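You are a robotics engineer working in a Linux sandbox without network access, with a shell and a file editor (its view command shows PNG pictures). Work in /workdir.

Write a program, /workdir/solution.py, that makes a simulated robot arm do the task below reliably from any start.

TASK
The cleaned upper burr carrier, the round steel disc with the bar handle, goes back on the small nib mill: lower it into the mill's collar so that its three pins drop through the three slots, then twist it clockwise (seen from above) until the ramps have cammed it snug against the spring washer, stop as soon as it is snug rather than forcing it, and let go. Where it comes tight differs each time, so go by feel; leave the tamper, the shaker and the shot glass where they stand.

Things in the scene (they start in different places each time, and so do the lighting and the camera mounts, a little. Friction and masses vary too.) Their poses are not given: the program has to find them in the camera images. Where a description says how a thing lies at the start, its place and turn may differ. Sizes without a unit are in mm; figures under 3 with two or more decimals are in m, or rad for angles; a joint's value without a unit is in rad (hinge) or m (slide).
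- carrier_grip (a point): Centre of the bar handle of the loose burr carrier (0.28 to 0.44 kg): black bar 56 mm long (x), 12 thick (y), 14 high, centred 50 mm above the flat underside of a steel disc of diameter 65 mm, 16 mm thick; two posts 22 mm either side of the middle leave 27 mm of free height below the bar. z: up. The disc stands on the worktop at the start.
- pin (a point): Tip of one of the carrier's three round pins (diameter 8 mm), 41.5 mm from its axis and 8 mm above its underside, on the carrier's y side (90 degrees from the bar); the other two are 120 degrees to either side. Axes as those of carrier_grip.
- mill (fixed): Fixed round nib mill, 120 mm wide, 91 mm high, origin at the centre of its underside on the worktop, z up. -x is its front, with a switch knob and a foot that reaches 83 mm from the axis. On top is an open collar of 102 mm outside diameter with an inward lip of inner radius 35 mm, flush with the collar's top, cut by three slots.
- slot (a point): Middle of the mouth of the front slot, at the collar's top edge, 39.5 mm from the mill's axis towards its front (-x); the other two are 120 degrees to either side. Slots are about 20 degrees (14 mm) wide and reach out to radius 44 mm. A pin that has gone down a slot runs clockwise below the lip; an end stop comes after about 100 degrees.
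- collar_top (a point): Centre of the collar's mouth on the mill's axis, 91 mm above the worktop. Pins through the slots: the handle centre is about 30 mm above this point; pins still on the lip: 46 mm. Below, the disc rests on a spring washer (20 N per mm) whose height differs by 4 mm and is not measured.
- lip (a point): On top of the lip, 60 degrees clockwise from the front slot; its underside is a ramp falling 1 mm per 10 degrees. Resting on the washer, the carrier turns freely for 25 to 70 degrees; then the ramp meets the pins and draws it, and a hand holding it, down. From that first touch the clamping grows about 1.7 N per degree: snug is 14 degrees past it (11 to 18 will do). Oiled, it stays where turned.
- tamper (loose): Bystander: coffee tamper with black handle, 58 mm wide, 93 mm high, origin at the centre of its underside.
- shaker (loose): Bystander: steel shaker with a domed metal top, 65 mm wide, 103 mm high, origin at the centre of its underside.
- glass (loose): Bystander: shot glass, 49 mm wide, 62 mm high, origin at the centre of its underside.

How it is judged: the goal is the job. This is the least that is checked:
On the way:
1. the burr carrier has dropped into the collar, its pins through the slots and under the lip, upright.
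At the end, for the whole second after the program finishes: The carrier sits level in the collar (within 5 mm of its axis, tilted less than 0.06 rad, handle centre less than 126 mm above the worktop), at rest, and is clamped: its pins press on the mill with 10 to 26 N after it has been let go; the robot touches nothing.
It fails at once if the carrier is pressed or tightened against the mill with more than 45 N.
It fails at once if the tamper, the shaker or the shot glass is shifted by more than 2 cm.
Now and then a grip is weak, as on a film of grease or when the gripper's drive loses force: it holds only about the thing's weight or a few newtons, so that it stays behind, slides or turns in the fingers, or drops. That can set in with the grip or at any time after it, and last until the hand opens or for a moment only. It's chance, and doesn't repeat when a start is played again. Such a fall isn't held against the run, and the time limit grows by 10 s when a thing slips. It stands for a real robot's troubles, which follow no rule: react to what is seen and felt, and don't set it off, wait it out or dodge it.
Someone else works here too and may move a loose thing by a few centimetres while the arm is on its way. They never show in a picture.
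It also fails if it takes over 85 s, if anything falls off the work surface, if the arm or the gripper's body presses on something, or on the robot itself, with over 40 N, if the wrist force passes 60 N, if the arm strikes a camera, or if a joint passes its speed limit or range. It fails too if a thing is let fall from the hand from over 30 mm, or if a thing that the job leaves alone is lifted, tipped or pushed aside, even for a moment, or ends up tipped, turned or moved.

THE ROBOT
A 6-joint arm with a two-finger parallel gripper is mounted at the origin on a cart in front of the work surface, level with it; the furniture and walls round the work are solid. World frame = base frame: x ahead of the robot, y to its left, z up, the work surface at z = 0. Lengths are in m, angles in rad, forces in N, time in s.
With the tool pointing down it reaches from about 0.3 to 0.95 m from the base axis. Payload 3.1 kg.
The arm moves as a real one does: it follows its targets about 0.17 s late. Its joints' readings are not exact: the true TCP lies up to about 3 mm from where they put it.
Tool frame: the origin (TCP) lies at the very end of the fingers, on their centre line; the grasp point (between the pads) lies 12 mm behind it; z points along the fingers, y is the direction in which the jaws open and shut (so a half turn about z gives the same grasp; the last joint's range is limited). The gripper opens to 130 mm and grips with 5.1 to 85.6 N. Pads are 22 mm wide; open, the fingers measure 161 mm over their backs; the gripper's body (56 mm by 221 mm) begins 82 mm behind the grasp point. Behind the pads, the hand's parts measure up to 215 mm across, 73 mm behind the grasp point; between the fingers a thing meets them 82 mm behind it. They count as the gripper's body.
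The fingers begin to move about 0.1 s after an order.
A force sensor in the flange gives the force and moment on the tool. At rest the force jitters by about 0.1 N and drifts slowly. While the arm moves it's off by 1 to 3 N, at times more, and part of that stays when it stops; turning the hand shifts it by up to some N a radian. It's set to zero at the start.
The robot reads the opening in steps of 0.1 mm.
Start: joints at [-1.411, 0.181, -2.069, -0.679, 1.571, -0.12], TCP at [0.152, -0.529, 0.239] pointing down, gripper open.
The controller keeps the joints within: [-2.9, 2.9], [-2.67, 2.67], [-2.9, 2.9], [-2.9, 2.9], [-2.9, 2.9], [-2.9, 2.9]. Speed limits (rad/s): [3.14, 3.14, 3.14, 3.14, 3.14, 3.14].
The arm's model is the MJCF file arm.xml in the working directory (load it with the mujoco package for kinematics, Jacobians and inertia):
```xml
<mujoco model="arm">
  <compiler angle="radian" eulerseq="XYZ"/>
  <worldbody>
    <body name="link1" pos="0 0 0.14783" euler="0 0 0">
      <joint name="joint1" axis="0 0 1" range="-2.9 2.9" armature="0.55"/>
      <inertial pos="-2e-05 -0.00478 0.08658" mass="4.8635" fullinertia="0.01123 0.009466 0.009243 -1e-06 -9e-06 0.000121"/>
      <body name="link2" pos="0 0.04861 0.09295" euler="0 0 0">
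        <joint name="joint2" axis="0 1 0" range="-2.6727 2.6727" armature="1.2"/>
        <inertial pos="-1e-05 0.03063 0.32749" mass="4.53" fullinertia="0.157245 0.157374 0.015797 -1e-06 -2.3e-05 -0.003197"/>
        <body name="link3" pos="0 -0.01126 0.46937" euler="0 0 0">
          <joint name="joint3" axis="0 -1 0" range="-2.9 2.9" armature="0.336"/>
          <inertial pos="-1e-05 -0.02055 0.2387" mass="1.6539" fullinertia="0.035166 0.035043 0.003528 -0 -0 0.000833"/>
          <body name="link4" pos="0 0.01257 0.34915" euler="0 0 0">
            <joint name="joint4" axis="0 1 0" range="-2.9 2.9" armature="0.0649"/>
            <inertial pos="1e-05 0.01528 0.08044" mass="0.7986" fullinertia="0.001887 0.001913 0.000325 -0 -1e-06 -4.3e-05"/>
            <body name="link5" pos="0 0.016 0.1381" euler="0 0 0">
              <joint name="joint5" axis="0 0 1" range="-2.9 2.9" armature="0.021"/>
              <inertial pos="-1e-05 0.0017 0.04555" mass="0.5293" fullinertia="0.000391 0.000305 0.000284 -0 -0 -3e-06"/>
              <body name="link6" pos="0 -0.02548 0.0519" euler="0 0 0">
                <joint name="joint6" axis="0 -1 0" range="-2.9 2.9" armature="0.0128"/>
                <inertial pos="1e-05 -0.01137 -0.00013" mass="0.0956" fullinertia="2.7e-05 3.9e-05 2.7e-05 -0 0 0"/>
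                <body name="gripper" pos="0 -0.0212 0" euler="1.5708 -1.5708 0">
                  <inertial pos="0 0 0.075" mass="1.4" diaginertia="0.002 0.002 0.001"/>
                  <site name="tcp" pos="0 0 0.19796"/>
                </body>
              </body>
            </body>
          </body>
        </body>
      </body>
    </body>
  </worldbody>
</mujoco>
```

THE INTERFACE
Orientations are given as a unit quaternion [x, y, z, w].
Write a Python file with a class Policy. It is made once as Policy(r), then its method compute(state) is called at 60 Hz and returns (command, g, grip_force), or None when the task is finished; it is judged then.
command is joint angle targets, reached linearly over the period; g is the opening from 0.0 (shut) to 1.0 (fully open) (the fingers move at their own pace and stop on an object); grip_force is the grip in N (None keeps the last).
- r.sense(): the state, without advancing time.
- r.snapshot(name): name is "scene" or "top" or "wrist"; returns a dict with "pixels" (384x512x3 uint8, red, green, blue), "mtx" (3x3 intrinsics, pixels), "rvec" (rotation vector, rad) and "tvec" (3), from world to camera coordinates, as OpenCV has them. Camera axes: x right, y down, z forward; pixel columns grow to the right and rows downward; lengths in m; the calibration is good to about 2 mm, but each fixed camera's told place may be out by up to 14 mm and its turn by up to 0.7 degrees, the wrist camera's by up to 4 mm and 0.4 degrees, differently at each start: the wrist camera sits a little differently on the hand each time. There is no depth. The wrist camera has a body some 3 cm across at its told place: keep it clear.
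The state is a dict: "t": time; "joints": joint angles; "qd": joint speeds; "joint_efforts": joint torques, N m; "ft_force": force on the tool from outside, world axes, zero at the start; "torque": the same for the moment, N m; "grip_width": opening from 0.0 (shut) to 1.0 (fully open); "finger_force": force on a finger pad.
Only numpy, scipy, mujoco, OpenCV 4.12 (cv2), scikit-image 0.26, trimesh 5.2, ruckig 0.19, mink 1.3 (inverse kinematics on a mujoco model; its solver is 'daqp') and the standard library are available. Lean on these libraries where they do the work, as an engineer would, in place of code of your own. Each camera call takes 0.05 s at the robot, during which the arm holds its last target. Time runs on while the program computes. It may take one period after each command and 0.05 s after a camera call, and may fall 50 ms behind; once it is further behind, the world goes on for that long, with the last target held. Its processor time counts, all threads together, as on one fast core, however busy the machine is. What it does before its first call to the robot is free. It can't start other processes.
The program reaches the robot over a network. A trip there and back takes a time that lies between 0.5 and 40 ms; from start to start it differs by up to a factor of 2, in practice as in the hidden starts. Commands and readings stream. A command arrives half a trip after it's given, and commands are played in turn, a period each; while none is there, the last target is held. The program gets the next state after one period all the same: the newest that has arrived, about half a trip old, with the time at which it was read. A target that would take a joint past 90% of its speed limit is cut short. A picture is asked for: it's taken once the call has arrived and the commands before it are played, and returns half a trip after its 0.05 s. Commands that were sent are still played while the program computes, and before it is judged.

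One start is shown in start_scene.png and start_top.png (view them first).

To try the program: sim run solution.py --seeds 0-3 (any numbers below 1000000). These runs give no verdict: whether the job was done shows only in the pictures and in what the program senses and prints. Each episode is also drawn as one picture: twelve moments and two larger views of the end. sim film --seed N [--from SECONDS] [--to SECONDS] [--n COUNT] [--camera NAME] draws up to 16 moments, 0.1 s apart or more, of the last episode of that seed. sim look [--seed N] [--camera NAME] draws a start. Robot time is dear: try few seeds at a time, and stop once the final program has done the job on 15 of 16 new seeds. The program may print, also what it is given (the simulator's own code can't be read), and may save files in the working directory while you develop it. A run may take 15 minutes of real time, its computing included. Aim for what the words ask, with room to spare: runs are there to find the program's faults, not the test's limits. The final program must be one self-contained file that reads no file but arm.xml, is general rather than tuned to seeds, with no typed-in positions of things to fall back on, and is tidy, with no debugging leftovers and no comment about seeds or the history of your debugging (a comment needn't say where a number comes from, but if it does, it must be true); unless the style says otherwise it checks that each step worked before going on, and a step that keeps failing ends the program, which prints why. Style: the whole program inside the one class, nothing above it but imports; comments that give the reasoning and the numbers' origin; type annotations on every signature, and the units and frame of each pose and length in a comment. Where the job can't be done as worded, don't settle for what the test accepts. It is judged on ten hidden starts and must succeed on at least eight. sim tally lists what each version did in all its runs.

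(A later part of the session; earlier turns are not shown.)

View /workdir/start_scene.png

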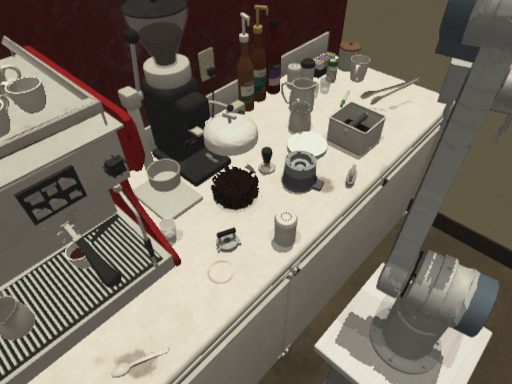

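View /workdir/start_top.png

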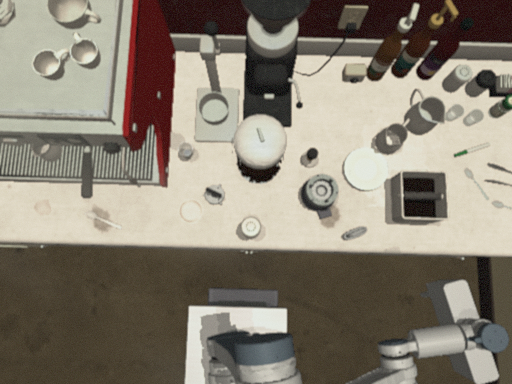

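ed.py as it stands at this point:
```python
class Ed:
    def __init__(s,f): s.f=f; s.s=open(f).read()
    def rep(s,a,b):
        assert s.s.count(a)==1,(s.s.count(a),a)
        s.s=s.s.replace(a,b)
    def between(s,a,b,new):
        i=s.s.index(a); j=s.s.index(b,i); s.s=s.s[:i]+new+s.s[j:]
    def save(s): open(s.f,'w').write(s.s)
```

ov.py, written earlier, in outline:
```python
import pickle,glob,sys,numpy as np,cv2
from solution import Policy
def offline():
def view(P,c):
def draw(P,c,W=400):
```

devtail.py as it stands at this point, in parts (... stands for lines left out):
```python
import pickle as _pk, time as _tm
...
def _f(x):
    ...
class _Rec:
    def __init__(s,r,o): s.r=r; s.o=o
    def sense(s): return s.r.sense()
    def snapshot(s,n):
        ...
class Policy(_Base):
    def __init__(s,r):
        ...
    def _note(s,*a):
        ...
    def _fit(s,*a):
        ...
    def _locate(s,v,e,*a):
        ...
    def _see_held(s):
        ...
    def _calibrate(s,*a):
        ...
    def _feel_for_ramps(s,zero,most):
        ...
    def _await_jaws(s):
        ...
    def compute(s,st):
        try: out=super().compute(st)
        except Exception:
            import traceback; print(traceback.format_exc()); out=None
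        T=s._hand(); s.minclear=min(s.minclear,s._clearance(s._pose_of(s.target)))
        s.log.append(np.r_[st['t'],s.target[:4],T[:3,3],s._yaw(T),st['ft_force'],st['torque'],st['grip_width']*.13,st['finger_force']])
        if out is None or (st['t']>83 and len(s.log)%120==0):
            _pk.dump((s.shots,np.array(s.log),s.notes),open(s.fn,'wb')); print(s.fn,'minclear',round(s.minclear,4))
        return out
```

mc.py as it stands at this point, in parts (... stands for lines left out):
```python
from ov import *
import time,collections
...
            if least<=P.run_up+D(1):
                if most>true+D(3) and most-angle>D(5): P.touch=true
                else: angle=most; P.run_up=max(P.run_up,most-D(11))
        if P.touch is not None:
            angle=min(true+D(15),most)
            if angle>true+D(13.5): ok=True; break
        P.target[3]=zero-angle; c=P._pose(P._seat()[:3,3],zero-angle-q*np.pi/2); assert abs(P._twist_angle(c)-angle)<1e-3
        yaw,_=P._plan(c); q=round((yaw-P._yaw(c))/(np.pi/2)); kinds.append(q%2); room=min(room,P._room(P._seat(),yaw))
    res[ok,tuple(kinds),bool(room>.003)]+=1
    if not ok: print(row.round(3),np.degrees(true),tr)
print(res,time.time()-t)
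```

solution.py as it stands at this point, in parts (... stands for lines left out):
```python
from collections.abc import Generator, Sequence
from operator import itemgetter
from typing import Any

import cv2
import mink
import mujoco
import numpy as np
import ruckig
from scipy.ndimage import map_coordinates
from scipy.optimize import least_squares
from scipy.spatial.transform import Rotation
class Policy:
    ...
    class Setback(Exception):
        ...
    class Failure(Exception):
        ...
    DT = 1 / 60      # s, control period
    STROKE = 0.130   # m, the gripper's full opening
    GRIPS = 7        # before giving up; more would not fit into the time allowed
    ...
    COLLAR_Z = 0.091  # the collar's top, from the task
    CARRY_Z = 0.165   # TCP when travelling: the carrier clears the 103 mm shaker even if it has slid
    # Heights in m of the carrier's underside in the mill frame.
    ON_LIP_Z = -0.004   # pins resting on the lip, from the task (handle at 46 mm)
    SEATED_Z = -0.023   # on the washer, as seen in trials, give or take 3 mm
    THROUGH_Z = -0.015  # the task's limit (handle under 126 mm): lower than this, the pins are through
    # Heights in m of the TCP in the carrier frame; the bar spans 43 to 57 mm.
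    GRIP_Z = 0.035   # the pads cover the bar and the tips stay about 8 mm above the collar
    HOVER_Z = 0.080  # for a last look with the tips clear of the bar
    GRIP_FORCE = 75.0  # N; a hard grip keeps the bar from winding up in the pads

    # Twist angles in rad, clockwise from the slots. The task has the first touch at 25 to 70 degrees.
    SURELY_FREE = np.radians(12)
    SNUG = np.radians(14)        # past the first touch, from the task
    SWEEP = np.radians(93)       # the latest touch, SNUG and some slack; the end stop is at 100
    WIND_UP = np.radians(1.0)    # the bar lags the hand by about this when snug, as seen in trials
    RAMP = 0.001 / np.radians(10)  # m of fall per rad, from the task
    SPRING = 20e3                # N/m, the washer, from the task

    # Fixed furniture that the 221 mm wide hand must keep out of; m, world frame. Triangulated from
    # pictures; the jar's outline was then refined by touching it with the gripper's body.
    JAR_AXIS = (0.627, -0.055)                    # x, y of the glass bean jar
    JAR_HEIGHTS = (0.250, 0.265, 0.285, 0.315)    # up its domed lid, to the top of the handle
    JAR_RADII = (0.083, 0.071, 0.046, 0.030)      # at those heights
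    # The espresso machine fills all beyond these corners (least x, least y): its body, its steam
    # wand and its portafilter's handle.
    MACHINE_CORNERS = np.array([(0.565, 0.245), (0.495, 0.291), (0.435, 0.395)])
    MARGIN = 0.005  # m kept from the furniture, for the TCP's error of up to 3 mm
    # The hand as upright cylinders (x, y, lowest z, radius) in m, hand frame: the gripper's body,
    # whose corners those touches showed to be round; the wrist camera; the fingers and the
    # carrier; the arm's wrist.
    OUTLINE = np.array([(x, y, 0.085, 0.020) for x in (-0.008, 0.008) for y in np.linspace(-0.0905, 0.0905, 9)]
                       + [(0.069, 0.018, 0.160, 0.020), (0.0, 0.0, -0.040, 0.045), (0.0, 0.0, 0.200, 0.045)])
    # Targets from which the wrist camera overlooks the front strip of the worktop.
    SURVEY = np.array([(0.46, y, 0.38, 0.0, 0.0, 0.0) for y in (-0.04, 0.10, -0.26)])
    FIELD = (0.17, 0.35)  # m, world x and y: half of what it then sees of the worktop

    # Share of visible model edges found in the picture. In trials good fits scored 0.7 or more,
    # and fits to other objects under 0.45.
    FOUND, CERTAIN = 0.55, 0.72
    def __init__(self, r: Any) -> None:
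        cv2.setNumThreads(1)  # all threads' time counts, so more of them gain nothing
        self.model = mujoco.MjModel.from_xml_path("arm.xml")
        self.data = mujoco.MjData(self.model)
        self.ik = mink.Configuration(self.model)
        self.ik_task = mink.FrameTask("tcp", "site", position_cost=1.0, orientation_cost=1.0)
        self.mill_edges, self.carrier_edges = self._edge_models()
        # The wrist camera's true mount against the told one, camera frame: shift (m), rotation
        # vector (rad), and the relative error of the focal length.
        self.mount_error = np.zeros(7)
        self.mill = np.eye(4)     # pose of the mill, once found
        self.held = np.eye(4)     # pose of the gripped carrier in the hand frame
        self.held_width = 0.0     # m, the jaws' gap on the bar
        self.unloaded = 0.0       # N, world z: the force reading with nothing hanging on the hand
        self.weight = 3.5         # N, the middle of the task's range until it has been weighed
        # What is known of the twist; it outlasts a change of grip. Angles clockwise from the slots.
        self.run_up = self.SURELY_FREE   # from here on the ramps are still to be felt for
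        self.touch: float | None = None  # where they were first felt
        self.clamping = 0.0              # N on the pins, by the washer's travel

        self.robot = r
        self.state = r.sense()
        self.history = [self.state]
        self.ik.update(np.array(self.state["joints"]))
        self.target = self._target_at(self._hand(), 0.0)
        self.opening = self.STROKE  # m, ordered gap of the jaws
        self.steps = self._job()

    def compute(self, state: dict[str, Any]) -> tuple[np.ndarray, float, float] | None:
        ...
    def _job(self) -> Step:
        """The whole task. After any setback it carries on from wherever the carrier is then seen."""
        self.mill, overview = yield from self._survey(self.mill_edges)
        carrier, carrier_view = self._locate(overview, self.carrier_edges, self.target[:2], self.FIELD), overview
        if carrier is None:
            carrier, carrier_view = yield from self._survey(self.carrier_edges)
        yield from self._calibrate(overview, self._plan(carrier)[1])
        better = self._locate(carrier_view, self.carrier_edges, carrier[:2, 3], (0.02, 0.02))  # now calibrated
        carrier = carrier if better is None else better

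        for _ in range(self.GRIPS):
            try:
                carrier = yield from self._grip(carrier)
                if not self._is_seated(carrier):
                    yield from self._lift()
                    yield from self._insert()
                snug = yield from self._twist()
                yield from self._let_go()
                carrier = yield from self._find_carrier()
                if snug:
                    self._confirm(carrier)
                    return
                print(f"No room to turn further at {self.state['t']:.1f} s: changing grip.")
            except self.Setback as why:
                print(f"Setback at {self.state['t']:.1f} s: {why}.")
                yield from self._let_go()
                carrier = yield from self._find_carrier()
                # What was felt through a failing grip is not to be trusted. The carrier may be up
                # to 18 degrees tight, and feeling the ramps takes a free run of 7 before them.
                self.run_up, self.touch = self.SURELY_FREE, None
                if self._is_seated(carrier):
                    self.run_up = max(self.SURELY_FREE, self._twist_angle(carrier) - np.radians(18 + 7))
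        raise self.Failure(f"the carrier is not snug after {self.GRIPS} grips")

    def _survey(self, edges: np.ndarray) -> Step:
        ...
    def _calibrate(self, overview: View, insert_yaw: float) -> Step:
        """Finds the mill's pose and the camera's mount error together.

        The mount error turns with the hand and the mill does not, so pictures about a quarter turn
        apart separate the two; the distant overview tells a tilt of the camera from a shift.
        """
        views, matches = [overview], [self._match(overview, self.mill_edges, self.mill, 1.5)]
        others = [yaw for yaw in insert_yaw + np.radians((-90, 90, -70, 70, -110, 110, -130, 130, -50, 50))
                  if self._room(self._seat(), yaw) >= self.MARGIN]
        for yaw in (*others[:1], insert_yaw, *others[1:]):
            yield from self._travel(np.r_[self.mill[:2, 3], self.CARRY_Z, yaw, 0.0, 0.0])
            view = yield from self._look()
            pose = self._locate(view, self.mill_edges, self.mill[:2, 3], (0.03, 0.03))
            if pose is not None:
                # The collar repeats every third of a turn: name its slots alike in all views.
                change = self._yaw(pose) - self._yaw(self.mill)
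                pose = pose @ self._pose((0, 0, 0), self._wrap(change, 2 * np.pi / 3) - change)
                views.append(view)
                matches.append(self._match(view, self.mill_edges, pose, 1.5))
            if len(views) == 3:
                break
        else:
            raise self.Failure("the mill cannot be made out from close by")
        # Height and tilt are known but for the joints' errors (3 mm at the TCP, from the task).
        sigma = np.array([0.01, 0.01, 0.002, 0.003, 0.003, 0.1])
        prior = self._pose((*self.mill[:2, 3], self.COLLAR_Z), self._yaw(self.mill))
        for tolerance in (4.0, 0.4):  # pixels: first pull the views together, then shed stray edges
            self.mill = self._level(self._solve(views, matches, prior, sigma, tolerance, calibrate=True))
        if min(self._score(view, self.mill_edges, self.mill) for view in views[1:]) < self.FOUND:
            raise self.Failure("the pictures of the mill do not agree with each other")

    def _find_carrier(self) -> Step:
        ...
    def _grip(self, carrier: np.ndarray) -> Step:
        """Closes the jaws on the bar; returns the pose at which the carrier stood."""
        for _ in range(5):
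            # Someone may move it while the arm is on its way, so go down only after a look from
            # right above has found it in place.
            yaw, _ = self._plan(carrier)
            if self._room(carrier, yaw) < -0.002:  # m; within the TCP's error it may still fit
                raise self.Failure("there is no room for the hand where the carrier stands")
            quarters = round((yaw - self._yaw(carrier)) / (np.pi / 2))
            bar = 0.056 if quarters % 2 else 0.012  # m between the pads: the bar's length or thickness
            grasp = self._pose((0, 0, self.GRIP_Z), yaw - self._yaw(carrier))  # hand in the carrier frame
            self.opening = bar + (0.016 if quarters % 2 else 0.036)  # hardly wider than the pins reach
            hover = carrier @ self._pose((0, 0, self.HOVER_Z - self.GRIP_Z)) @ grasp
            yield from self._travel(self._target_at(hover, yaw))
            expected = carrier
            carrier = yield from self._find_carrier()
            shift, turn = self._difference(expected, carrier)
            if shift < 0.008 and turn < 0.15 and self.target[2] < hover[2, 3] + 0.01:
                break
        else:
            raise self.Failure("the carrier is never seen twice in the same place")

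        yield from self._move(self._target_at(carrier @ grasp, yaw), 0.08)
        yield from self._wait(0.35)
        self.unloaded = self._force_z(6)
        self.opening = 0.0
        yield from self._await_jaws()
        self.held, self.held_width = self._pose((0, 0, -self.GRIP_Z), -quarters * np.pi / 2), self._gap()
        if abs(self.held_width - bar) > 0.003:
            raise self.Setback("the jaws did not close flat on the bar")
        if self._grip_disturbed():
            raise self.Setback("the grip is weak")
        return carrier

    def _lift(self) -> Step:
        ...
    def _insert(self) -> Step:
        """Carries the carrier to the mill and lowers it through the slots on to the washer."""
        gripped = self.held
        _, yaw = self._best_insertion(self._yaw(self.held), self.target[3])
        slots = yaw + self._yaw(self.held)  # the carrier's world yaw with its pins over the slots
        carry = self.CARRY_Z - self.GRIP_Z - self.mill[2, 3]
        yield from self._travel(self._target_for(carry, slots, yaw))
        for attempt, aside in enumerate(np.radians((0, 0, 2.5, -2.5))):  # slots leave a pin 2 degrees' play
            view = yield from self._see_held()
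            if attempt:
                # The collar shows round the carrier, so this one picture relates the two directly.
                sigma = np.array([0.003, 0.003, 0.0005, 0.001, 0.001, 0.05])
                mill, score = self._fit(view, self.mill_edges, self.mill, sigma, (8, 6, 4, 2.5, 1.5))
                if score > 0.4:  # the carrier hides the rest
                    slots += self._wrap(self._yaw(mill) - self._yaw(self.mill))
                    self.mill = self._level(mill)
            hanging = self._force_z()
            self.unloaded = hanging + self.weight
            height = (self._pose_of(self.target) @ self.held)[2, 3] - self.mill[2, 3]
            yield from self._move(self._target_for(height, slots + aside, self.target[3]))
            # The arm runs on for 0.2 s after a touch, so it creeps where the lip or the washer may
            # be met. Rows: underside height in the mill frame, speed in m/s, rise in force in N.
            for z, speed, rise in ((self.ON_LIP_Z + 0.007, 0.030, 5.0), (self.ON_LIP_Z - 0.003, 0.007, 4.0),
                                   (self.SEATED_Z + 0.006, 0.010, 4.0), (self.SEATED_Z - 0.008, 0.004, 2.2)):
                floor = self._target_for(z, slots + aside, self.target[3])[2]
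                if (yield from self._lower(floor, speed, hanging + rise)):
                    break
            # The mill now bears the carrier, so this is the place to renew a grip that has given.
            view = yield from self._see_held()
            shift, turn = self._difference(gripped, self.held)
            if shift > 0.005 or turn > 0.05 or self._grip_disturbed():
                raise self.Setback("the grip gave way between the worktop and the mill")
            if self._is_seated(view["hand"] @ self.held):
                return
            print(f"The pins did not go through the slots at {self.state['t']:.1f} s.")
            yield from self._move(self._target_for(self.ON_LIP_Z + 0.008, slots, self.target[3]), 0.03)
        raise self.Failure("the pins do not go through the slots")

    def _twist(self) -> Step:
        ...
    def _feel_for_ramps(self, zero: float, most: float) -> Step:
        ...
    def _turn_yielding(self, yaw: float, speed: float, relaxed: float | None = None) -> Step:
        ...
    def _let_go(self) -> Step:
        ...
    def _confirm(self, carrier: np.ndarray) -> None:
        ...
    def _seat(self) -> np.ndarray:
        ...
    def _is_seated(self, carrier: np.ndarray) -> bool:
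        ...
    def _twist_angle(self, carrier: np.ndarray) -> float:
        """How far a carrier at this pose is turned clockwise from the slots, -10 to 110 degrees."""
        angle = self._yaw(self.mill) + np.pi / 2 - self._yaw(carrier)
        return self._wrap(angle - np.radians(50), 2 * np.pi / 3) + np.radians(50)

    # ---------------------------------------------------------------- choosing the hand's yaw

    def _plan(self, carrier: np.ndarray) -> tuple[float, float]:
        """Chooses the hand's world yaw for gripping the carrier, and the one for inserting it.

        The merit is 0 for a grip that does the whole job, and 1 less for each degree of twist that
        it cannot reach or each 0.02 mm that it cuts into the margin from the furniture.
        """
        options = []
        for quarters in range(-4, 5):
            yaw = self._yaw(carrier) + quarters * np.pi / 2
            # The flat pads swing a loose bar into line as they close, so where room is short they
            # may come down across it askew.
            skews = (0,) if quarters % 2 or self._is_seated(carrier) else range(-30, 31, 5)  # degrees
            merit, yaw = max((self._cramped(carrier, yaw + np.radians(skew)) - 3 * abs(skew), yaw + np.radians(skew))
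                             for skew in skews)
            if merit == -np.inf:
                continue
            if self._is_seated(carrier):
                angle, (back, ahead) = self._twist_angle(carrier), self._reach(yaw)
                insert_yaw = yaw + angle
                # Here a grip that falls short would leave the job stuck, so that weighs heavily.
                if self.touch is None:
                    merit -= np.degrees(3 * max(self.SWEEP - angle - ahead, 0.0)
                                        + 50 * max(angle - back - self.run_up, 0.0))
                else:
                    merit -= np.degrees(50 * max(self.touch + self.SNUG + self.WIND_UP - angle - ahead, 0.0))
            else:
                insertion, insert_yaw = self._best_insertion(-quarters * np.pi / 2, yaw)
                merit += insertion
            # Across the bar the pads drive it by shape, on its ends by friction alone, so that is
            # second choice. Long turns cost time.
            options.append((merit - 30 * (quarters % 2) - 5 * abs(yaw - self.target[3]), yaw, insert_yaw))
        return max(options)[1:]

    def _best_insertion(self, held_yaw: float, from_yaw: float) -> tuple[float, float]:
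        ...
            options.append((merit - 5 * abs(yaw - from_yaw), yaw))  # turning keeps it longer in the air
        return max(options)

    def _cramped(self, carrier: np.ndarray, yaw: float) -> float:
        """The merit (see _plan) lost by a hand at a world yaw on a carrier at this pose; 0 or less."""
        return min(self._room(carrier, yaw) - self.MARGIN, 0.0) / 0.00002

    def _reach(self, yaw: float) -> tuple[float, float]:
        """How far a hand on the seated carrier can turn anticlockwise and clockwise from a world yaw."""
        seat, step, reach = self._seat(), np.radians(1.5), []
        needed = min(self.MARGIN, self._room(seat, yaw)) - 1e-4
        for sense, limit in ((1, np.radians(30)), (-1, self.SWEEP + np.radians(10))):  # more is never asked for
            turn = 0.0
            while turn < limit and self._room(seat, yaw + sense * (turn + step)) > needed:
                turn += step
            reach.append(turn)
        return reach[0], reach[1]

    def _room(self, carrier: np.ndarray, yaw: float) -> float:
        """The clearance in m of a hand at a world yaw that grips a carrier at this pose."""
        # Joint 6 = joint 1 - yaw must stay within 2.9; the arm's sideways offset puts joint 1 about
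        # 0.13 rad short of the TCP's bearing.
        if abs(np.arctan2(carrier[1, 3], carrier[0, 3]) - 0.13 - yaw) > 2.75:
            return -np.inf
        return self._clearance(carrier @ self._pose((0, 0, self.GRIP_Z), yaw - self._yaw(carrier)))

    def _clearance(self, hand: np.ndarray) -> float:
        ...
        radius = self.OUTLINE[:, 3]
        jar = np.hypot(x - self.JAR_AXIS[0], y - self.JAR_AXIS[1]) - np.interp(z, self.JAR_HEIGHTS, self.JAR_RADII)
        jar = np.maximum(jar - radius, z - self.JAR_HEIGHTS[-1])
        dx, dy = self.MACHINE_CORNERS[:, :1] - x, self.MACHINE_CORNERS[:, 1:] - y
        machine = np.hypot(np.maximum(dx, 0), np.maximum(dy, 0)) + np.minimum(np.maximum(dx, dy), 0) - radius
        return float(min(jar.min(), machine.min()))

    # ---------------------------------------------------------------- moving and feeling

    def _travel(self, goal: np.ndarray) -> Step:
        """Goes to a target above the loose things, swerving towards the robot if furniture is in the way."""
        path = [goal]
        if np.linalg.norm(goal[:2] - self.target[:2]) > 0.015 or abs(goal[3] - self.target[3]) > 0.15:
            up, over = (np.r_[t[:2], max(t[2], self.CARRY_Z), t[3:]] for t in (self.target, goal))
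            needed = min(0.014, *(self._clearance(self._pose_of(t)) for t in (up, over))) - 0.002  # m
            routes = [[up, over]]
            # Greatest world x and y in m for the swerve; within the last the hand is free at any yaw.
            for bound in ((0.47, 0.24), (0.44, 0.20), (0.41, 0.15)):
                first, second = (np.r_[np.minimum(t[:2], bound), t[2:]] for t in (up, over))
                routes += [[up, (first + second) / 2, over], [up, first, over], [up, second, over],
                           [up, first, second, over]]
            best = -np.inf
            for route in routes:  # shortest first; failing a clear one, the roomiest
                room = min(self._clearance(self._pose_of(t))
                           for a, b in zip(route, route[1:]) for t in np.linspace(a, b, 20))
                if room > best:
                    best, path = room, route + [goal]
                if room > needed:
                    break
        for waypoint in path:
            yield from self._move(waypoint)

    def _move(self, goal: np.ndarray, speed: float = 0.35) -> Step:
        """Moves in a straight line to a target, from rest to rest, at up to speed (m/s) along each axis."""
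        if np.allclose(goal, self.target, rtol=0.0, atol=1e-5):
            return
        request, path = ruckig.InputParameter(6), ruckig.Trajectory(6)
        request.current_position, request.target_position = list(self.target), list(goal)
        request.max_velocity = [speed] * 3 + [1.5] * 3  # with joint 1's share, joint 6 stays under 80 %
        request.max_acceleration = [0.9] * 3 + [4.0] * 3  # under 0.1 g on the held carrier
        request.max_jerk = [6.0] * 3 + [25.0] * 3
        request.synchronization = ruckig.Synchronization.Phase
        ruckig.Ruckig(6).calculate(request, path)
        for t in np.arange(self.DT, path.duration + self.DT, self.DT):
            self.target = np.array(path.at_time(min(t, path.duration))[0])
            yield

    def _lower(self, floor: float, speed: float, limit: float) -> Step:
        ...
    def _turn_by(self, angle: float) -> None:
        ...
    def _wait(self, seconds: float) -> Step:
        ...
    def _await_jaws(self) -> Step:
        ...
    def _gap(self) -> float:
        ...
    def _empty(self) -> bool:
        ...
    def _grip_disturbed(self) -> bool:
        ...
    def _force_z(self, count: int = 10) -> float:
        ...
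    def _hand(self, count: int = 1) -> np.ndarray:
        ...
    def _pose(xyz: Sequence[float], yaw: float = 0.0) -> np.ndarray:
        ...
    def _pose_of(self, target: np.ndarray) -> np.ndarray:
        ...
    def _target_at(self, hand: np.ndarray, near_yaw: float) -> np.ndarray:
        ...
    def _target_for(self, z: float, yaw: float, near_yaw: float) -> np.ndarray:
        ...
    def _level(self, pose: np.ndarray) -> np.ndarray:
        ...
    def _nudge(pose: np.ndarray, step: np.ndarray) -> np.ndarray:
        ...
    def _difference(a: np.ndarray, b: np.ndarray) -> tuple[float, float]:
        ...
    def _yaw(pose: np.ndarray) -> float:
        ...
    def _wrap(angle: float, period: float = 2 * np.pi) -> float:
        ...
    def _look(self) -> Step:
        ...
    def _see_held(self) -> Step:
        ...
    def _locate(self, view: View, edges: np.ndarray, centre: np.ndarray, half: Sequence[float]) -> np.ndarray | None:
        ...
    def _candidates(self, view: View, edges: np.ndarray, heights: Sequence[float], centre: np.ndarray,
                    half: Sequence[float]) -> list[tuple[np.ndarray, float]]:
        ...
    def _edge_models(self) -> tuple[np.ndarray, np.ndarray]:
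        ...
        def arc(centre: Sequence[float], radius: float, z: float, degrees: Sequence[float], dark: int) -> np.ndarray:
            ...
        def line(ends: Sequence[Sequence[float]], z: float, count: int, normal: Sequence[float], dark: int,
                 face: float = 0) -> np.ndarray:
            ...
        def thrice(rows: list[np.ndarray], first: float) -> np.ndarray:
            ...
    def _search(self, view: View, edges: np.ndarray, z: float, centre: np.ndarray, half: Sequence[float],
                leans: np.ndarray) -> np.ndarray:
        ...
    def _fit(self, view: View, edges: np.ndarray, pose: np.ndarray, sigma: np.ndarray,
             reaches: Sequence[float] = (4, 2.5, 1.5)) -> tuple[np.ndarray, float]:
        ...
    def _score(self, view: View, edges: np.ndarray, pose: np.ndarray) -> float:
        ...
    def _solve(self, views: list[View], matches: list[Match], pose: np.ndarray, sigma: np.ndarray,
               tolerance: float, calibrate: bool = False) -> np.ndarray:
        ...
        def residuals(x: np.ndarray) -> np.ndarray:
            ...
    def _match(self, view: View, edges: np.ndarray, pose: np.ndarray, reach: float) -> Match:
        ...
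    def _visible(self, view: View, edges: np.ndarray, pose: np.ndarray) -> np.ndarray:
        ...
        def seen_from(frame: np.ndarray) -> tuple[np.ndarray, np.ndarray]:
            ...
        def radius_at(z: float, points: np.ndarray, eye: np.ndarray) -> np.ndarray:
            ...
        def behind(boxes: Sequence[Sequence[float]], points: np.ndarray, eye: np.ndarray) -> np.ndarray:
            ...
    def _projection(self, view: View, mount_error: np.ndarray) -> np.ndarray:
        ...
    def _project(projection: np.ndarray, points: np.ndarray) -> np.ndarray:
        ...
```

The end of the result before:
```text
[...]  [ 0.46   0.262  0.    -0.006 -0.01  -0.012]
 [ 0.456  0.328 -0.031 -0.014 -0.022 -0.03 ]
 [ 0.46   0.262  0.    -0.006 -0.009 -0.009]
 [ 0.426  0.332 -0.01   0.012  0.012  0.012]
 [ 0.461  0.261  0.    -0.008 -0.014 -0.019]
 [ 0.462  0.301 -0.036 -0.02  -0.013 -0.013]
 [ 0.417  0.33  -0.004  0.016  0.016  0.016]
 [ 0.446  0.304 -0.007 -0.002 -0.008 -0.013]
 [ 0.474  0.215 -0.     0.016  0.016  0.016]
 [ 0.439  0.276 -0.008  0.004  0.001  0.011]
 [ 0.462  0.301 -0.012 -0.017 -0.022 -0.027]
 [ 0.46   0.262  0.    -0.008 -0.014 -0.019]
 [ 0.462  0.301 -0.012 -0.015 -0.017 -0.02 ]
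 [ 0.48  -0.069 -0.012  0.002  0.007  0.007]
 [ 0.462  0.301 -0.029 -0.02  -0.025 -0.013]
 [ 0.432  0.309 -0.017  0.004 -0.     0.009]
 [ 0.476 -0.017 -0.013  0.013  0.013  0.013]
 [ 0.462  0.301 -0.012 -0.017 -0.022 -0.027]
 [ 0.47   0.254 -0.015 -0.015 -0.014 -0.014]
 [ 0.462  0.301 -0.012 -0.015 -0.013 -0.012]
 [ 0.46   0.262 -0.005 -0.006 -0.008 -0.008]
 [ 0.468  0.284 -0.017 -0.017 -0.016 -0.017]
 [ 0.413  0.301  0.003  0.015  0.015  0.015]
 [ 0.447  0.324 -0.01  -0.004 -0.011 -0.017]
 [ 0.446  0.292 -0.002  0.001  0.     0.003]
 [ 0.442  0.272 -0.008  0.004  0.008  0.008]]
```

```bash
cd /workdir; python - <<'E'
s=open('mc2.py').read()
s=s.replace("def room(","""O=np.array([(x,y,z,.02) for x in(-.008,.008) for y in np.linspace(-.0905,.0905,13) for z in(.085,.17)]+[(.069,.018,.16,.02),(0,0,.2,.04),(0,0,.27,.04)]+[(0,y,0,.014) for y in(-.04,-.02,0,.02,.04)])
B=np.array([(.565,.245,9),(.498,.294,.32),(.53,.28,9),(.44,.398,9)])
def clr(h):
    x,y,z=(O[:,:3]@h[:3,:3].T+h[:3,3]).T; r=O[:,3]
    jar=np.hypot(x-.627,y+.055)-np.interp(z,P.JAR_HEIGHTS,P.JAR_RADII)-r
    dx=B[:,:1]-x; dy=np.maximum(B[:,1:2]-y,y-B[:,2:]); m=np.hypot(np.maximum(dx,0),np.maximum(dy,0))+np.minimum(np.maximum(dx,dy),0)-r
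    return min(jar.min(),m.min())
P._clearance=clr
def room(""",1)
open('mc3.py','w').write(s)
E
python mc3.py
```

```text
1474 [0.01492537 0.00474898 0.00135685 0.00067843] [0.01221167 0.0027137  0.         0.        ]
[[ 0.462  0.301 -0.004  0.007  0.007  0.007]
 [ 0.471  0.227 -0.008  0.01   0.01   0.01 ]
 [ 0.456  0.328 -0.008  0.004  0.003  0.001]
 [ 0.46   0.262  0.     0.011  0.011  0.011]
 [ 0.462  0.301 -0.004 -0.002  0.01   0.01 ]
 [ 0.474  0.215 -0.006  0.019  0.019  0.019]
 [ 0.462  0.301 -0.004  0.005  0.01   0.01 ]
 [ 0.462  0.301 -0.004  0.006  0.006  0.006]
 [ 0.48  -0.069 -0.012  0.002  0.03   0.03 ]
 [ 0.462  0.301 -0.004  0.005  0.007  0.007]
 [ 0.476 -0.017 -0.013  0.013  0.013  0.013]
 [ 0.462  0.301 -0.004  0.005  0.01   0.01 ]
 [ 0.47   0.254 -0.016 -0.015  0.01   0.01 ]
 [ 0.462  0.301 -0.004  0.004  0.007  0.007]
 [ 0.46   0.262 -0.005 -0.     0.01   0.01 ]
 [ 0.439  0.243 -0.001  0.017  0.017  0.017]
 [ 0.468  0.284 -0.013 -0.012  0.004  0.01 ]
 [ 0.447  0.324 -0.012  0.     0.005  0.005]
 [ 0.442  0.272 -0.003  0.008  0.008  0.008]]
```

```bash
cd /workdir; cp solution.py v2.py; python - <<'E'
from ed import Ed
e=Ed('solution.py')
e.between("    # The espresso machine fills","    # Targets from which",'''    # The espresso machine as strips (least x, least y, greatest y) that run back to the wall: its
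    # body, its steam wand and its portafilter's handle.
    MACHINE = np.array([(0.565, 0.245, np.inf), (0.497, 0.291, 0.323), (0.440, 0.395, np.inf)])
    MARGIN = 0.005  # m kept from the furniture, for the TCP's error of up to 3 mm
    # The hand as discs (x, y, z, radius) in m, hand frame. The touches showed the body's corners to be round.
    OUTLINE = np.array([(x, y, z, 0.020) for x in (-0.008, 0.008) for y in np.linspace(-0.0905, 0.0905, 11)
                        for z in (0.085, 0.170)]                                      # gripper's body
                       + [(0.069, 0.018, 0.160, 0.020),                               # wrist camera
                          (0.0, 0.0, 0.200, 0.042), (0.0, 0.0, 0.270, 0.042),         # the arm's wrist
                          (0.0, -0.040, 0.0, 0.014), (0.0, 0.040, 0.0, 0.014),        # open fingers
                          (0.0, 0.0, 0.0, 0.030),                                     # the carrier's bar
                          (0.0, 0.0, -0.030, 0.043)])                                 # its disc and pins
''')
e.rep('''    GRIP_FORCE = 75.0''','''    BAR_Z = 0.050    # the bar's middle, about which a leaning hand is pivoted
    LEAN = np.radians(20)  # about the jaws' axis; draws the hand's body back by 25 mm or more
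    GRIP_FORCE = 75.0''')
e.rep('''        self.held_width = 0.0     # m, the jaws' gap on the bar
''','''        self.held_width = 0.0     # m, the jaws' gap on the bar
        self.lean = 0.0           # of the hand in the present grip, see _grasp
''')
e.rep("self._calibrate(overview, self._plan(carrier)[1])","self._calibrate(overview, self._plan(carrier)[2])")
e.rep('''                snug = yield from self._twist()
''','''                # A leaning hand would mix sideways forces into the moment that it has to feel.
                snug = not self.lean and (yield from self._twist())
''')
e.rep('''f"No room to turn further at {self.state['t']:.1f} s: changing grip."''','''f"Changing grip at {self.state['t']:.1f} s: the twist cannot go on in this one."''')
e.rep('''            yaw, _ = self._plan(carrier)
            if self._room(carrier, yaw) <''','''            yaw, self.lean, _ = self._plan(carrier)
            if self._room(carrier, yaw, self.lean) <''')
e.rep("grasp = self._pose((0, 0, self.GRIP_Z), yaw - self._yaw(carrier))  # hand in the carrier frame","grasp = self._grasp(yaw - self._yaw(carrier), self.lean)")
e.rep("self.held, self.held_width = self._pose((0, 0, -self.GRIP_Z), -quarters * np.pi / 2), self._gap()","self.held, self.held_width = np.linalg.inv(self._grasp(quarters * np.pi / 2, self.lean)), self._gap()")
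e.rep("self._best_insertion(self._yaw(self.held), self.target[3])","self._best_insertion(self._yaw(self.held), self.target[3], self.lean)")
e.between("    def _plan(","    def _reach(",'''    def _plan(self, carrier: np.ndarray) -> tuple[float, float, float]:
        """Chooses the hand's world yaw and lean for gripping the carrier, and its yaw for inserting it.

        The merit is 0 for a grip that does the whole job, and 1 less for each degree of twist that
        it cannot reach or each 0.02 mm that it cuts into the margin from the furniture.
        """
        seated, options = self._is_seated(carrier), []
        for quarters, lean in product(range(-4, 5), (0.0,) if seated else (0.0, -self.LEAN, self.LEAN)):
            # The flat pads swing a loose bar into line as they close, so where room is short they
            # may come down across it askew.
            skews = np.radians((0,) if quarters % 2 or seated else range(-30, 31, 5))
            square = self._yaw(carrier) + quarters * np.pi / 2
            merit, yaw = max((self._cramped(carrier, square + skew, lean) - 3 * np.degrees(abs(skew)), square + skew)
                             for skew in skews)
            if merit == -np.inf:
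                continue
            if seated:
                angle, (back, ahead) = self._twist_angle(carrier), self._reach(yaw)
                insert_yaw = yaw + angle
                # Here a grip that falls short would leave the job stuck, so that weighs heavily.
                if self.touch is None:
                    merit -= np.degrees(3 * max(self.SWEEP - angle - ahead, 0.0)
                                        + 50 * max(angle - back - self.run_up, 0.0))
                else:
                    merit -= np.degrees(50 * max(self.touch + self.SNUG + self.WIND_UP - angle - ahead, 0.0))
            else:
                insertion, insert_yaw = self._best_insertion(-quarters * np.pi / 2, yaw, lean)
                merit += insertion
            # Across the bar the pads drive it by shape, on its ends by friction alone, so that is
            # second choice. Leaning brings the hand low over the bystanders, and long turns cost time.
            merit -= 30 * (quarters % 2) + 50 * bool(lean) + 5 * abs(yaw - self.target[3])
            options.append((merit, yaw, lean, insert_yaw))
        return max(options)[1:]

    def _best_insertion(self, held_yaw: float, from_yaw: float, lean: float) -> tuple[float, float]:
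        """The merit (see _plan) and the world yaw of the best hand for inserting.

        held_yaw is the carrier's yaw in the hand frame, from_yaw the hand's world yaw at the grip.
        """
        options = []
        for third in range(-4, 5):
            yaw = self._yaw(self.mill) + np.pi / 2 - held_yaw + third * 2 * np.pi / 3
            merit = self._cramped(self._seat(), yaw, lean)
            if merit > -np.inf:
                merit -= np.degrees(self.SWEEP if lean else max(self.SWEEP - self._reach(yaw)[1], 0.0))
            options.append((merit - 5 * abs(yaw - from_yaw), yaw))  # turning keeps it longer in the air
        return max(options)

    def _grasp(self, turn: float, lean: float) -> np.ndarray:
        """The hand's pose in the carrier frame, turned from the bar about z, then leaning about its own y."""
        grasp = self._pose((0, 0, self.BAR_Z), turn)
        grasp = self._nudge(grasp, np.array([0.0, 0.0, 0.0, 0.0, lean, 0.0]))
        return grasp @ self._pose((0, 0, self.GRIP_Z - self.BAR_Z))

    def _cramped(self, carrier: np.ndarray, yaw: float, lean: float) -> float:
        """The merit (see _plan) lost by a hand at a world yaw on a carrier at this pose; 0 or less."""
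        return min(self._room(carrier, yaw, lean) - self.MARGIN, 0.0) / 0.00002

''')
e.between("    def _room(","    # ---------------------------------------------------------------- moving",'''    def _room(self, carrier: np.ndarray, yaw: float, lean: float = 0.0) -> float:
        """The clearance in m of a hand at a world yaw that grips a carrier at this pose."""
        hand = carrier @ self._grasp(yaw - self._yaw(carrier), lean)
        # Joint 6 = joint 1 - yaw must stay within 2.9. By arm.xml the wrist is 0.245 m up the hand
        # and 0.066 m to the left of the plane that joint 1 points in.
        x, y = hand[:2, 3] + 0.245 * hand[:2, 2]
        if abs(np.arctan2(y, x) - 0.066 / np.hypot(x, y) - yaw) > 2.75:
            return -np.inf
        return self._clearance(hand)

    def _clearance(self, hand: np.ndarray) -> float:
        """Distance in m from the hand at this pose to the furniture; negative inside it."""
        x, y, z = (self.OUTLINE[:, :3] @ hand[:3, :3].T + hand[:3, 3]).T
        radius = self.OUTLINE[:, 3]
        jar = np.hypot(x - self.JAR_AXIS[0], y - self.JAR_AXIS[1]) - np.interp(z, self.JAR_HEIGHTS, self.JAR_RADII)
        jar = np.maximum(jar - radius, z - self.JAR_HEIGHTS[-1])
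        dx, dy = self.MACHINE[:, :1] - x, np.maximum(self.MACHINE[:, 1:2] - y, y - self.MACHINE[:, 2:])
        machine = np.hypot(np.maximum(dx, 0), np.maximum(dy, 0)) + np.minimum(np.maximum(dx, dy), 0) - radius
        return float(min(jar.min(), machine[:, :-1].min()))  # the carrier's disc passes below the wand's tip

''')
e.rep("from operator import","from itertools import product\nfrom operator import")
e.rep("self._travel(np.r_[self.mill[:2, 3], self.CARRY_Z, yaw, 0.0, 0.0])","self._travel(np.r_[self.mill[:2, 3], self.CARRY_Z, yaw, 0.0, 0.0])")
e.save()
E
cat > mc4.py <<'E'
# dry run of whole paths through IK: joint range, speed and clearance
from ov import *
import collections,time
class R:
    def sense(s): return dict(joints=np.array([-1.411,.181,-2.069,-.679,1.571,-.12]),t=0)
rng=np.random.default_rng(2); C=np.load('cars.npy'); M=np.load('mills.npy'); C=C[(C[:,4]<.175)|(C[:,1]>.19)]
C=np.vstack([C]+[[[.462,.301,0,0,0]]]*4); res=collections.Counter()
for it in range(int(sys.argv[1])):
    P=Policy(R()); xy=C[rng.integers(len(C)),:2]+rng.normal(0,.01,2)
    if np.hypot(xy[0]-.627,xy[1]+.055)<.135: continue
    Ms=M[np.hypot(M[:,1]-xy[0],M[:,2]-xy[1])>.24]; m=Ms[rng.integers(len(Ms)),1:3]
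    c=P._pose((*xy,0),rng.uniform(-3.14,3.14)); P.mill=P._pose((*m,.091),rng.uniform(-.5,.5)); info={}
    def job():
        yield from P._travel(P.SURVEY[0]); iy=P._plan(c)[2]; iy=P._upright(iy) if hasattr(P,'_upright') else iy
        others=[y for y in iy+np.radians((-90,90,-70,70,-110,110,-130,130,-50,50)) if P._room(P._seat(),y)>=P.MARGIN]
        for y in (others[0],iy): yield from P._travel(np.r_[m,.165,y,0,0])
        t=time.time(); yaw,P.lean,_=P._plan(c); info['t']=time.time()-t; info['room']=P._room(c,yaw,P.lean); q=round((yaw-P._yaw(c))/(np.pi/2)); g=P._grasp(yaw-P._yaw(c),P.lean)
        yield from P._travel(P._target_at(c@P._pose((0,0,.045))@g,yaw)); yield from P._move(P._target_at(c@g,yaw))
        P.held=np.linalg.inv(P._grasp(q*np.pi/2,P.lean)); _,y=P._best_insertion(P._yaw(P.held),P.target[3],P.lean); s=y+P._yaw(P.held)
        yield from P._travel(P._target_for(.039,s,y)); yield from P._move(P._target_for(-.023,s,y))
    P.steps=job(); Q=[]; cl=[]
    while (o:=P.compute({})) is not None: Q.append(o[0]); cl.append(P._clearance(P._pose_of(P.target)))
    Q=np.array(Q); bad=abs(Q).max()>2.86 or min(cl)<.001 or abs(np.diff(Q,axis=0)).max()*60>2.7
    res[bool(P.lean),bool(bad)]+=1
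    if bad: print(xy.round(3),m.round(3),'lean',P.lean,'q',abs(Q).max().round(2),'v',(abs(np.diff(Q,axis=0)).max()*60).round(2),'clear',round(min(cl),4),'at',round(np.argmin(cl)/len(cl),2),info)
print(res,info)
E
timeout 3000 python mc4.py 200
```

```text
[0.483 0.285] [ 0.485 -0.257] lean -0.3490658503988659 q 2.61 v 1.5 clear -0.0191 at 0.62 {'t': 0.2574918270111084, 'room': -0.019098897049611964}
[0.463 0.312] [ 0.517 -0.202] lean -0.3490658503988659 q 2.66 v 1.5 clear -0.0033 at 0.61 {'t': 0.0930027961730957, 'room': -0.0032822652551310356}
[0.411 0.309] [ 0.488 -0.195] lean 0.0 q 2.7 v 1.5 clear -0.0125 at 0.58 {'t': 0.11099028587341309, 'room': 0.006944549101302062}
[0.453 0.311] [ 0.549 -0.25 ] lean -0.3490658503988659 q 2.69 v 1.78 clear -0.0059 at 0.55 {'t': 0.14238524436950684, 'room': -0.005939168625478263}
[0.449 0.312] [ 0.476 -0.157] lean 0.0 q 2.53 v 1.5 clear -0.0152 at 0.56 {'t': 0.13845086097717285, 'room': 0.0036733494745994043}
[0.443 0.308] [ 0.463 -0.128] lean 0.0 q 2.48 v 1.47 clear -0.0034 at 0.59 {'t': 0.11817240715026855, 'room': 0.007597307344022194}
[0.476 0.306] [ 0.461 -0.006] lean -0.3490658503988659 q 2.69 v 1.5 clear -0.0124 at 0.61 {'t': 0.17856502532958984, 'room': -0.012401196348409999}
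[0.466 0.279] [ 0.485 -0.257] lean -0.3490658503988659 q 2.61 v 1.5 clear -0.0014 at 0.61 {'t': 0.22944188117980957, 'room': -0.0014268332511125983}
[0.468 0.306] [ 0.495 -0.242] lean -0.3490658503988659 q 2.62 v 1.5 clear -0.0069 at 0.81 {'t': 0.12898683547973633, 'room': -0.006109274062495812}
[0.465 0.309] [ 0.549 -0.25 ] lean -0.3490658503988659 q 2.65 v 1.5 clear -0.0037 at 0.89 {'t': 0.11861419677734375, 'room': -0.0024369887044445593}
[0.469 0.309] [ 0.504 -0.27 ] lean 0.0 q 2.47 v 1.5 clear -0.0263 at 0.79 {'t': 0.12326526641845703, 'room': -0.014126649634974363}
[0.47  0.312] [ 0.514 -0.192] lean -0.3490658503988659 q 2.66 v 1.78 clear -0.0097 at 0.47 {'t': 0.10076284408569336, 'room': -0.007736516654950704}
[0.466 0.309] [ 0.543 -0.237] lean -0.3490658503988659 q 2.65 v 1.87 clear -0.0062 at 0.56 {'t': 0.12436294555664062, 'room': -0.006200078548273321}
[0.465 0.301] [ 0.559 -0.263] lean -0.3490658503988659 q 2.67 v 1.5 clear -0.003 at 0.59 {'t': 0.12389540672302246, 'room': -0.003044224855777128}
[0.472 0.294] [ 0.485 -0.16 ] lean -0.3490658503988659 q 2.61 v 1.76 clear -0.0074 at 0.79 {'t': 0.08792281150817871, 'room': -0.007099409776071236}
[0.436 0.309] [ 0.454 -0.084] lean 0.0 q 2.51 v 1.5 clear -0.0108 at 0.57 {'t': 0.08716726303100586, 'room': 0.009691180864995826}
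[0.445 0.302] [ 0.495 -0.242] lean 0.0 q 2.53 v 1.61 clear -0.004 at 0.53 {'t': 0.12883400917053223, 'room': 0.006436263885959633}
[0.479 0.295] [ 0.508 -0.205] lean -0.3490658503988659 q 2.58 v 1.5 clear -0.0163 at 0.81 {'t': 0.07891654968261719, 'room': -0.015920150556947926}
[0.42  0.332] [ 0.41  -0.016] lean -0.3490658503988659 q 2.92 v 1.66 clear 0.0052 at 0.63 {'t': 0.1236729621887207, 'room': 0.005170462812427334}
Counter({(False, False): 167, (True, False): 13, (True, True): 13, (False, True): 6}) {'t': 0.12777233123779297, 'room': 0.016720824575006805}
```

```bash
cd /workdir; python - <<'E'
from ed import Ed
e=Ed('solution.py')
e.rep("    LEAN = np.radians(20)  # about the jaws' axis; draws the hand's body back by 25 mm or more\n","    LEANS = np.radians((0, -12, 12, -21, 21, -30, 30))  # about the jaws' axis, to keep the hand's body off furniture\n")
e.rep('''        for quarters, lean in product(range(-4, 5), (0.0,) if seated else (0.0, -self.LEAN, self.LEAN)):
''','''        for lean, quarters in product(self.LEANS[:1] if seated else self.LEANS, range(-4, 5)):
            if lean and max(options)[0] > -np.degrees(self.SWEEP + 3 * abs(lean)):
                break  # no grip that leans this far could do better
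''')
e.rep("+ 50 * bool(lean) +","+ 3 * np.degrees(abs(lean)) +")
e.between("        hand = carrier @ self._grasp(yaw","        x, y, z = (self.OUTLINE",'''        return self._clearance(carrier @ self._grasp(yaw - self._yaw(carrier), lean), yaw)

    def _clearance(self, hand: np.ndarray, yaw: float) -> float:
        """Distance in m from the hand at this pose to the furniture; negative inside it.

        The end of joint 6's range counts as an obstacle too, which is why the unwrapped yaw is needed.
        """
        # Joint 6 = joint 1 - yaw must stay within 2.9. By arm.xml the wrist is 0.245 m up the hand
        # and 0.066 m to the left of the plane that joint 1 points in.
        wrist = hand[:2, 3] + 0.245 * hand[:2, 2]
        spare = 2.8 - abs(np.arctan2(wrist[1], wrist[0]) - 0.066 / np.hypot(*wrist) - yaw)
        if spare < 0.0:
            return -np.inf
''')
e.rep("        return float(min(jar.min(), machine[:, :-1].min()))  # the carrier's disc passes below the wand's tip","""        machine = machine[:, :-1]  # the carrier's disc passes below the wand's tip
        return float(min(jar.min(), machine.min(), 0.2 * spare))  # at 0.2 m per rad, MARGIN is 0.025 rad""")
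e.between("            needed = min(0.014","        for waypoint in path",'''            routes = [[up, over]]
            # Greatest world x and y in m for the swerve; within the last the hand is free at any yaw.
            for bound in ((0.47, 0.24), (0.44, 0.20), (0.41, 0.15)):
                first, second = (np.r_[np.minimum(t[:2], bound), t[2:]] for t in (up, over))
                routes += [[up, (first + second) / 2, over], [up, first, over], [up, second, over],
                           [up, first, second, over]]
            # From in front of the steam wand the hand may have to back straight out before it can turn.
            for back in (0.03, 0.06, 0.09):  # m along world x
                out, into = (t - (back * (t[1] > self.MACHINE[0, 1] - 0.03), 0, 0, 0, 0, 0) for t in (up, over))
                routes += [[up, out, into, over], [up, out, (first + second) / 2, into, over],
                           [up, out, first, second, into, over]]
            needed = min(0.014, *(self._clearance(self._pose_of(t), t[3]) for t in (up, over))) - 0.002  # m
            best, path = -np.inf, [up, over, goal]
            for route in routes:  # the simple ones first; failing a clear one, the roomiest
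                room = min(self._clearance(self._pose_of(t), t[3])
                           for a, b in zip(route, route[1:]) for t in np.linspace(a, b, 20))
                if room > best:
                    best, path = room, route + [goal]
                if room > needed:
                    break
''')
e.save()
e=Ed('devtail.py'); e.rep("s._clearance(s._pose_of(s.target))","s._clearance(s._pose_of(s.target),s.target[3])"); e.save()
e=Ed('mc4.py'); e.rep("P._clearance(P._pose_of(P.target))","P._clearance(P._pose_of(P.target),P.target[3])"); e.save()
E
timeout 3000 python mc4.py 200 & python mc.py; wait
```

```text
[0.483 0.285] [ 0.485 -0.257] lean 0.20943951023931956 q 2.77 v 1.5 clear -0.0171 at 0.63 {'t': 0.17676782608032227, 'room': -0.01710884856991277}
[0.463 0.312] [ 0.517 -0.202] lean -0.20943951023931956 q 2.55 v 1.5 clear -0.0014 at 0.61 {'t': 0.12705159187316895, 'room': -0.0013616284842146512}
[0.453 0.311] [ 0.549 -0.25 ] lean -0.20943951023931956 q 2.65 v 1.67 clear -0.0061 at 0.43 {'t': 0.1868271827697754, 'room': -0.004792260565338812}
[0.476 0.306] [ 0.461 -0.006] lean -0.20943951023931956 q 2.62 v 1.5 clear -0.0136 at 0.84 {'t': 0.12801480293273926, 'room': -0.01125770191277145}
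[0.466 0.279] [ 0.485 -0.257] lean 0.20943951023931956 q 2.79 v 1.5 clear -0.0008 at 0.86 {'t': 0.20143389701843262, 'room': 0.0005691245254028574}
[0.468 0.306] [ 0.495 -0.242] lean -0.3665191429188092 q 2.64 v 1.5 clear -0.0071 at 0.81 {'t': 0.19926047325134277, 'room': -0.0063403983840222}
[0.465 0.309] [ 0.549 -0.25 ] lean -0.20943951023931956 q 2.67 v 1.5 clear -0.0003 at 0.56 {'t': 0.1826648712158203, 'room': -0.0003099568181382517}
[0.469 0.309] [ 0.504 -0.27 ] lean 0.0 q 2.53 v 1.5 clear -0.0141 at 0.58 {'t': 0.292147159576416, 'room': -0.014126649634974363}
[0.47  0.312] [ 0.514 -0.192] lean -0.20943951023931956 q 2.62 v 1.57 clear -0.0056 at 0.56 {'t': 0.1654963493347168, 'room': -0.00560904285769856}
[0.466 0.309] [ 0.543 -0.237] lean -0.20943951023931956 q 2.56 v 1.75 clear -0.0046 at 0.56 {'t': 0.1852869987487793, 'room': -0.004647020048635838}
[0.465 0.301] [ 0.559 -0.263] lean -0.20943951023931956 q 2.62 v 1.5 clear -0.0008 at 0.56 {'t': 0.18163561820983887, 'room': -0.0008009568062944707}
[0.472 0.294] [ 0.485 -0.16 ] lean -0.20943951023931956 q 2.51 v 1.76 clear -0.0064 at 0.79 {'t': 0.14226436614990234, 'room': -0.006189314902177473}
[0.479 0.295] [ 0.508 -0.205] lean -0.20943951023931956 q 2.52 v 1.5 clear -0.0142 at 0.61 {'t': 0.21833491325378418, 'room': -0.014191248274331963}
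Counter({(False, False): 173, (True, False): 13, (True, True): 12, (False, True): 1}) {'t': 0.22412443161010742, 'room': 0.016720824575006805}
Traceback (most recent call last):
  File "/workdir/mc.py", line 10, in <module>
    g,yaw=P._plan(c); angle=0; q=round((g-P._yaw(c))/(np.pi/2)); kinds=[q%2]; room=min(P._room(P._seat(),yaw),P._room(c,g)); ok=False
    ^^^^^
ValueError: too many values to unpack (expected 2)
```

```bash
cd /workdir; python - <<'E'
from ed import Ed
e=Ed('solution.py')
e.between("    # The espresso machine as strips","    MARGIN =",'''    # The espresso machine as blocks (least x, least y, greatest y, least z) that run back to the
    # wall: its body, its steam wand and its portafilter's handle.
    MACHINE = np.array([(0.565, 0.245, np.inf, 0.0), (0.497, 0.291, 0.323, 0.145), (0.440, 0.395, np.inf, 0.145)])
''')
e.between("        dx, dy = self.MACHINE[:, :1]","        return float(min(jar.min()",'''        least_x, least_y, most_y, least_z = self.MACHINE.T[..., None]
        dx, dy = least_x - x, np.maximum(least_y - y, y - most_y)
        machine = np.hypot(np.maximum(dx, 0), np.maximum(dy, 0)) + np.minimum(np.maximum(dx, dy), 0)
        machine = np.maximum(machine - radius, least_z - z)
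''')
e.rep("for z in (0.085, 0.170)]                                      # gripper's body","for z in (0.085, 0.115, 0.170)]                               # gripper's body")
e.between("    def _travel(","    def _move(",'''    def _travel(self, goal: np.ndarray) -> Step:
        """Goes to a target above the loose things, swerving towards the robot if furniture is in the way."""
        start, best, path = self.target, -np.inf, None
        needed = min(0.014, *(self._clearance(self._pose_of(t), t[3]) for t in (start, goal))) - 0.002  # m
        for route in self._routes(start, goal):  # failing a clear one, take the roomiest
            room = min(self._clearance(self._pose_of(t), t[3])
                       for a, b in pairwise([start, *route]) for t in np.linspace(a, b, 20))
            if path is None or room > best:
                best, path = room, route
            if room > needed:
                break
        for waypoint in path:
            yield from self._move(waypoint)

    def _routes(self, start: np.ndarray, goal: np.ndarray) -> Iterator[list[np.ndarray]]:
        """Ways from one target to another, as lists of targets, the simple ones first."""
        if np.linalg.norm(goal[:2] - start[:2]) < 0.015 and abs(goal[3] - start[3]) < 0.15:
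            yield [goal]
            return
        # Under the steam wand the hand has to slide in and out low, by one of these m along world x.
        backs = [back * np.array([start[1], goal[1]] > self.MACHINE[0, 1] - 0.03) for back in (0.0, 0.045, 0.09)]
        for back in np.unique(backs, axis=0):
            out, into = start - (back[0], 0, 0, 0, 0, 0), goal - (back[1], 0, 0, 0, 0, 0)
            up, over = (np.r_[t[:2], max(t[2], self.CARRY_Z), t[3:]] for t in (out, into))
            yield [out, up, over, into, goal]
            # Greatest world x and y in m for a swerve; within the last the hand is free at any yaw.
            for bound in ((0.47, 0.24), (0.44, 0.20), (0.41, 0.15)):
                first, second = (np.r_[np.minimum(t[:2], bound), t[2:]] for t in (up, over))
                for swerve in ([(first + second) / 2], [first], [second], [first, second]):
                    yield [out, up, *swerve, over, into, goal]

''')
e.rep("back * np.array([start[1], goal[1]] > self.MACHINE[0, 1] - 0.03)","back * (np.array([start[1], goal[1]]) > self.MACHINE[0, 1] - 0.03)")
e.rep("import Generator, Sequence","import Generator, Iterator, Sequence"); e.rep("from itertools import product","from itertools import pairwise, product")
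e.save()
e=Ed('mc4.py'); e.rep("        P.held=np.linalg","        yield from P._move(P.target+(0,0,.012,0,0,0))\n        P.held=np.linalg"); e.save()
E
sed -i 's/g,yaw=P._plan(c)/g,ln,yaw=P._plan(c); assert not ln/; s/yaw,_=P._plan(c)/yaw,_,_=P._plan(c)/' mc.py
timeout 3000 python mc4.py 200 & python mc.py; wait
```

```text
Counter({(True, (0,), True): 187, (True, (1,), True): 44, (True, (0, 1), True): 14, (True, (0, 0), True): 4, (True, (1, 0), True): 1}) 34.69074869155884
[0.483 0.285] [ 0.485 -0.257] lean 0.20943951023931956 q 2.81 v 1.5 clear 0.0003 at 0.55 {'t': 0.1870746612548828, 'room': 0.007450716724735785}
[0.498 0.246] [ 0.501 -0.255] lean -0.3665191429188092 q 2.71 v 1.5 clear -0.0038 at 0.6 {'t': 0.20675039291381836, 'room': 0.006967993620854169}
[0.46  0.299] [ 0.466 -0.138] lean -0.3665191429188092 q 2.72 v 1.53 clear -0.0002 at 0.6 {'t': 0.15564537048339844, 'room': 0.008618296937687193}
[0.453 0.311] [ 0.549 -0.25 ] lean -0.5235987755982988 q 2.75 v 1.62 clear -0.0036 at 0.57 {'t': 0.37015366554260254, 'room': 0.0074163296741238845}
[0.476 0.306] [ 0.461 -0.006] lean -0.3665191429188092 q 2.7 v 1.5 clear 0.0002 at 0.6 {'t': 0.3314931392669678, 'room': 0.006822618815751788}
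[0.468 0.306] [ 0.495 -0.242] lean -0.5235987755982988 q 2.76 v 1.5 clear -0.0224 at 0.63 {'t': 0.18822741508483887, 'room': 0.004397459621556105}
[0.465 0.309] [ 0.549 -0.25 ] lean -0.5235987755982988 q 2.86 v 1.78 clear -0.0053 at 0.51 {'t': 0.18080663681030273, 'room': 0.009597655237313013}
[0.469 0.309] [ 0.504 -0.27 ] lean -0.3665191429188092 q 2.65 v 1.5 clear -0.004 at 0.6 {'t': 0.20206904411315918, 'room': 0.005672025472934012}
[0.47  0.312] [ 0.514 -0.192] lean -0.20943951023931956 q 2.57 v 1.66 clear -0.0011 at 0.6 {'t': 0.1947956085205078, 'room': 0.0048513304078519025}
[0.466 0.309] [ 0.543 -0.237] lean -0.3665191429188092 q 2.63 v 1.55 clear -0.0041 at 0.57 {'t': 0.18297290802001953, 'room': 0.006636634823100528}
[0.465 0.301] [ 0.559 -0.263] lean -0.5235987755982988 q 2.84 v 1.5 clear -0.0057 at 0.59 {'t': 0.17854595184326172, 'room': 0.008733571472337259}
[0.458 0.314] [ 0.488 -0.195] lean -0.5235987755982988 q 2.8 v 1.5 clear -0.0171 at 0.65 {'t': 0.165297269821167, 'room': 0.004397459621556105}
[0.479 0.295] [ 0.508 -0.205] lean -0.5235987755982988 q 2.93 v 1.5 clear 0.0156 at 0.92 {'t': 0.1465299129486084, 'room': 0.01864402810861467}
[0.42  0.332] [ 0.41  -0.016] lean -0.3665191429188092 q 2.85 v 2.15 clear -0.0032 at 0.53 {'t': 0.2078719139099121, 'room': 0.00721866493897157}
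Counter({(False, False): 172, (True, True): 14, (True, False): 13}) {'t': 0.11532974243164062, 'room': 0.016720824575006805}
```

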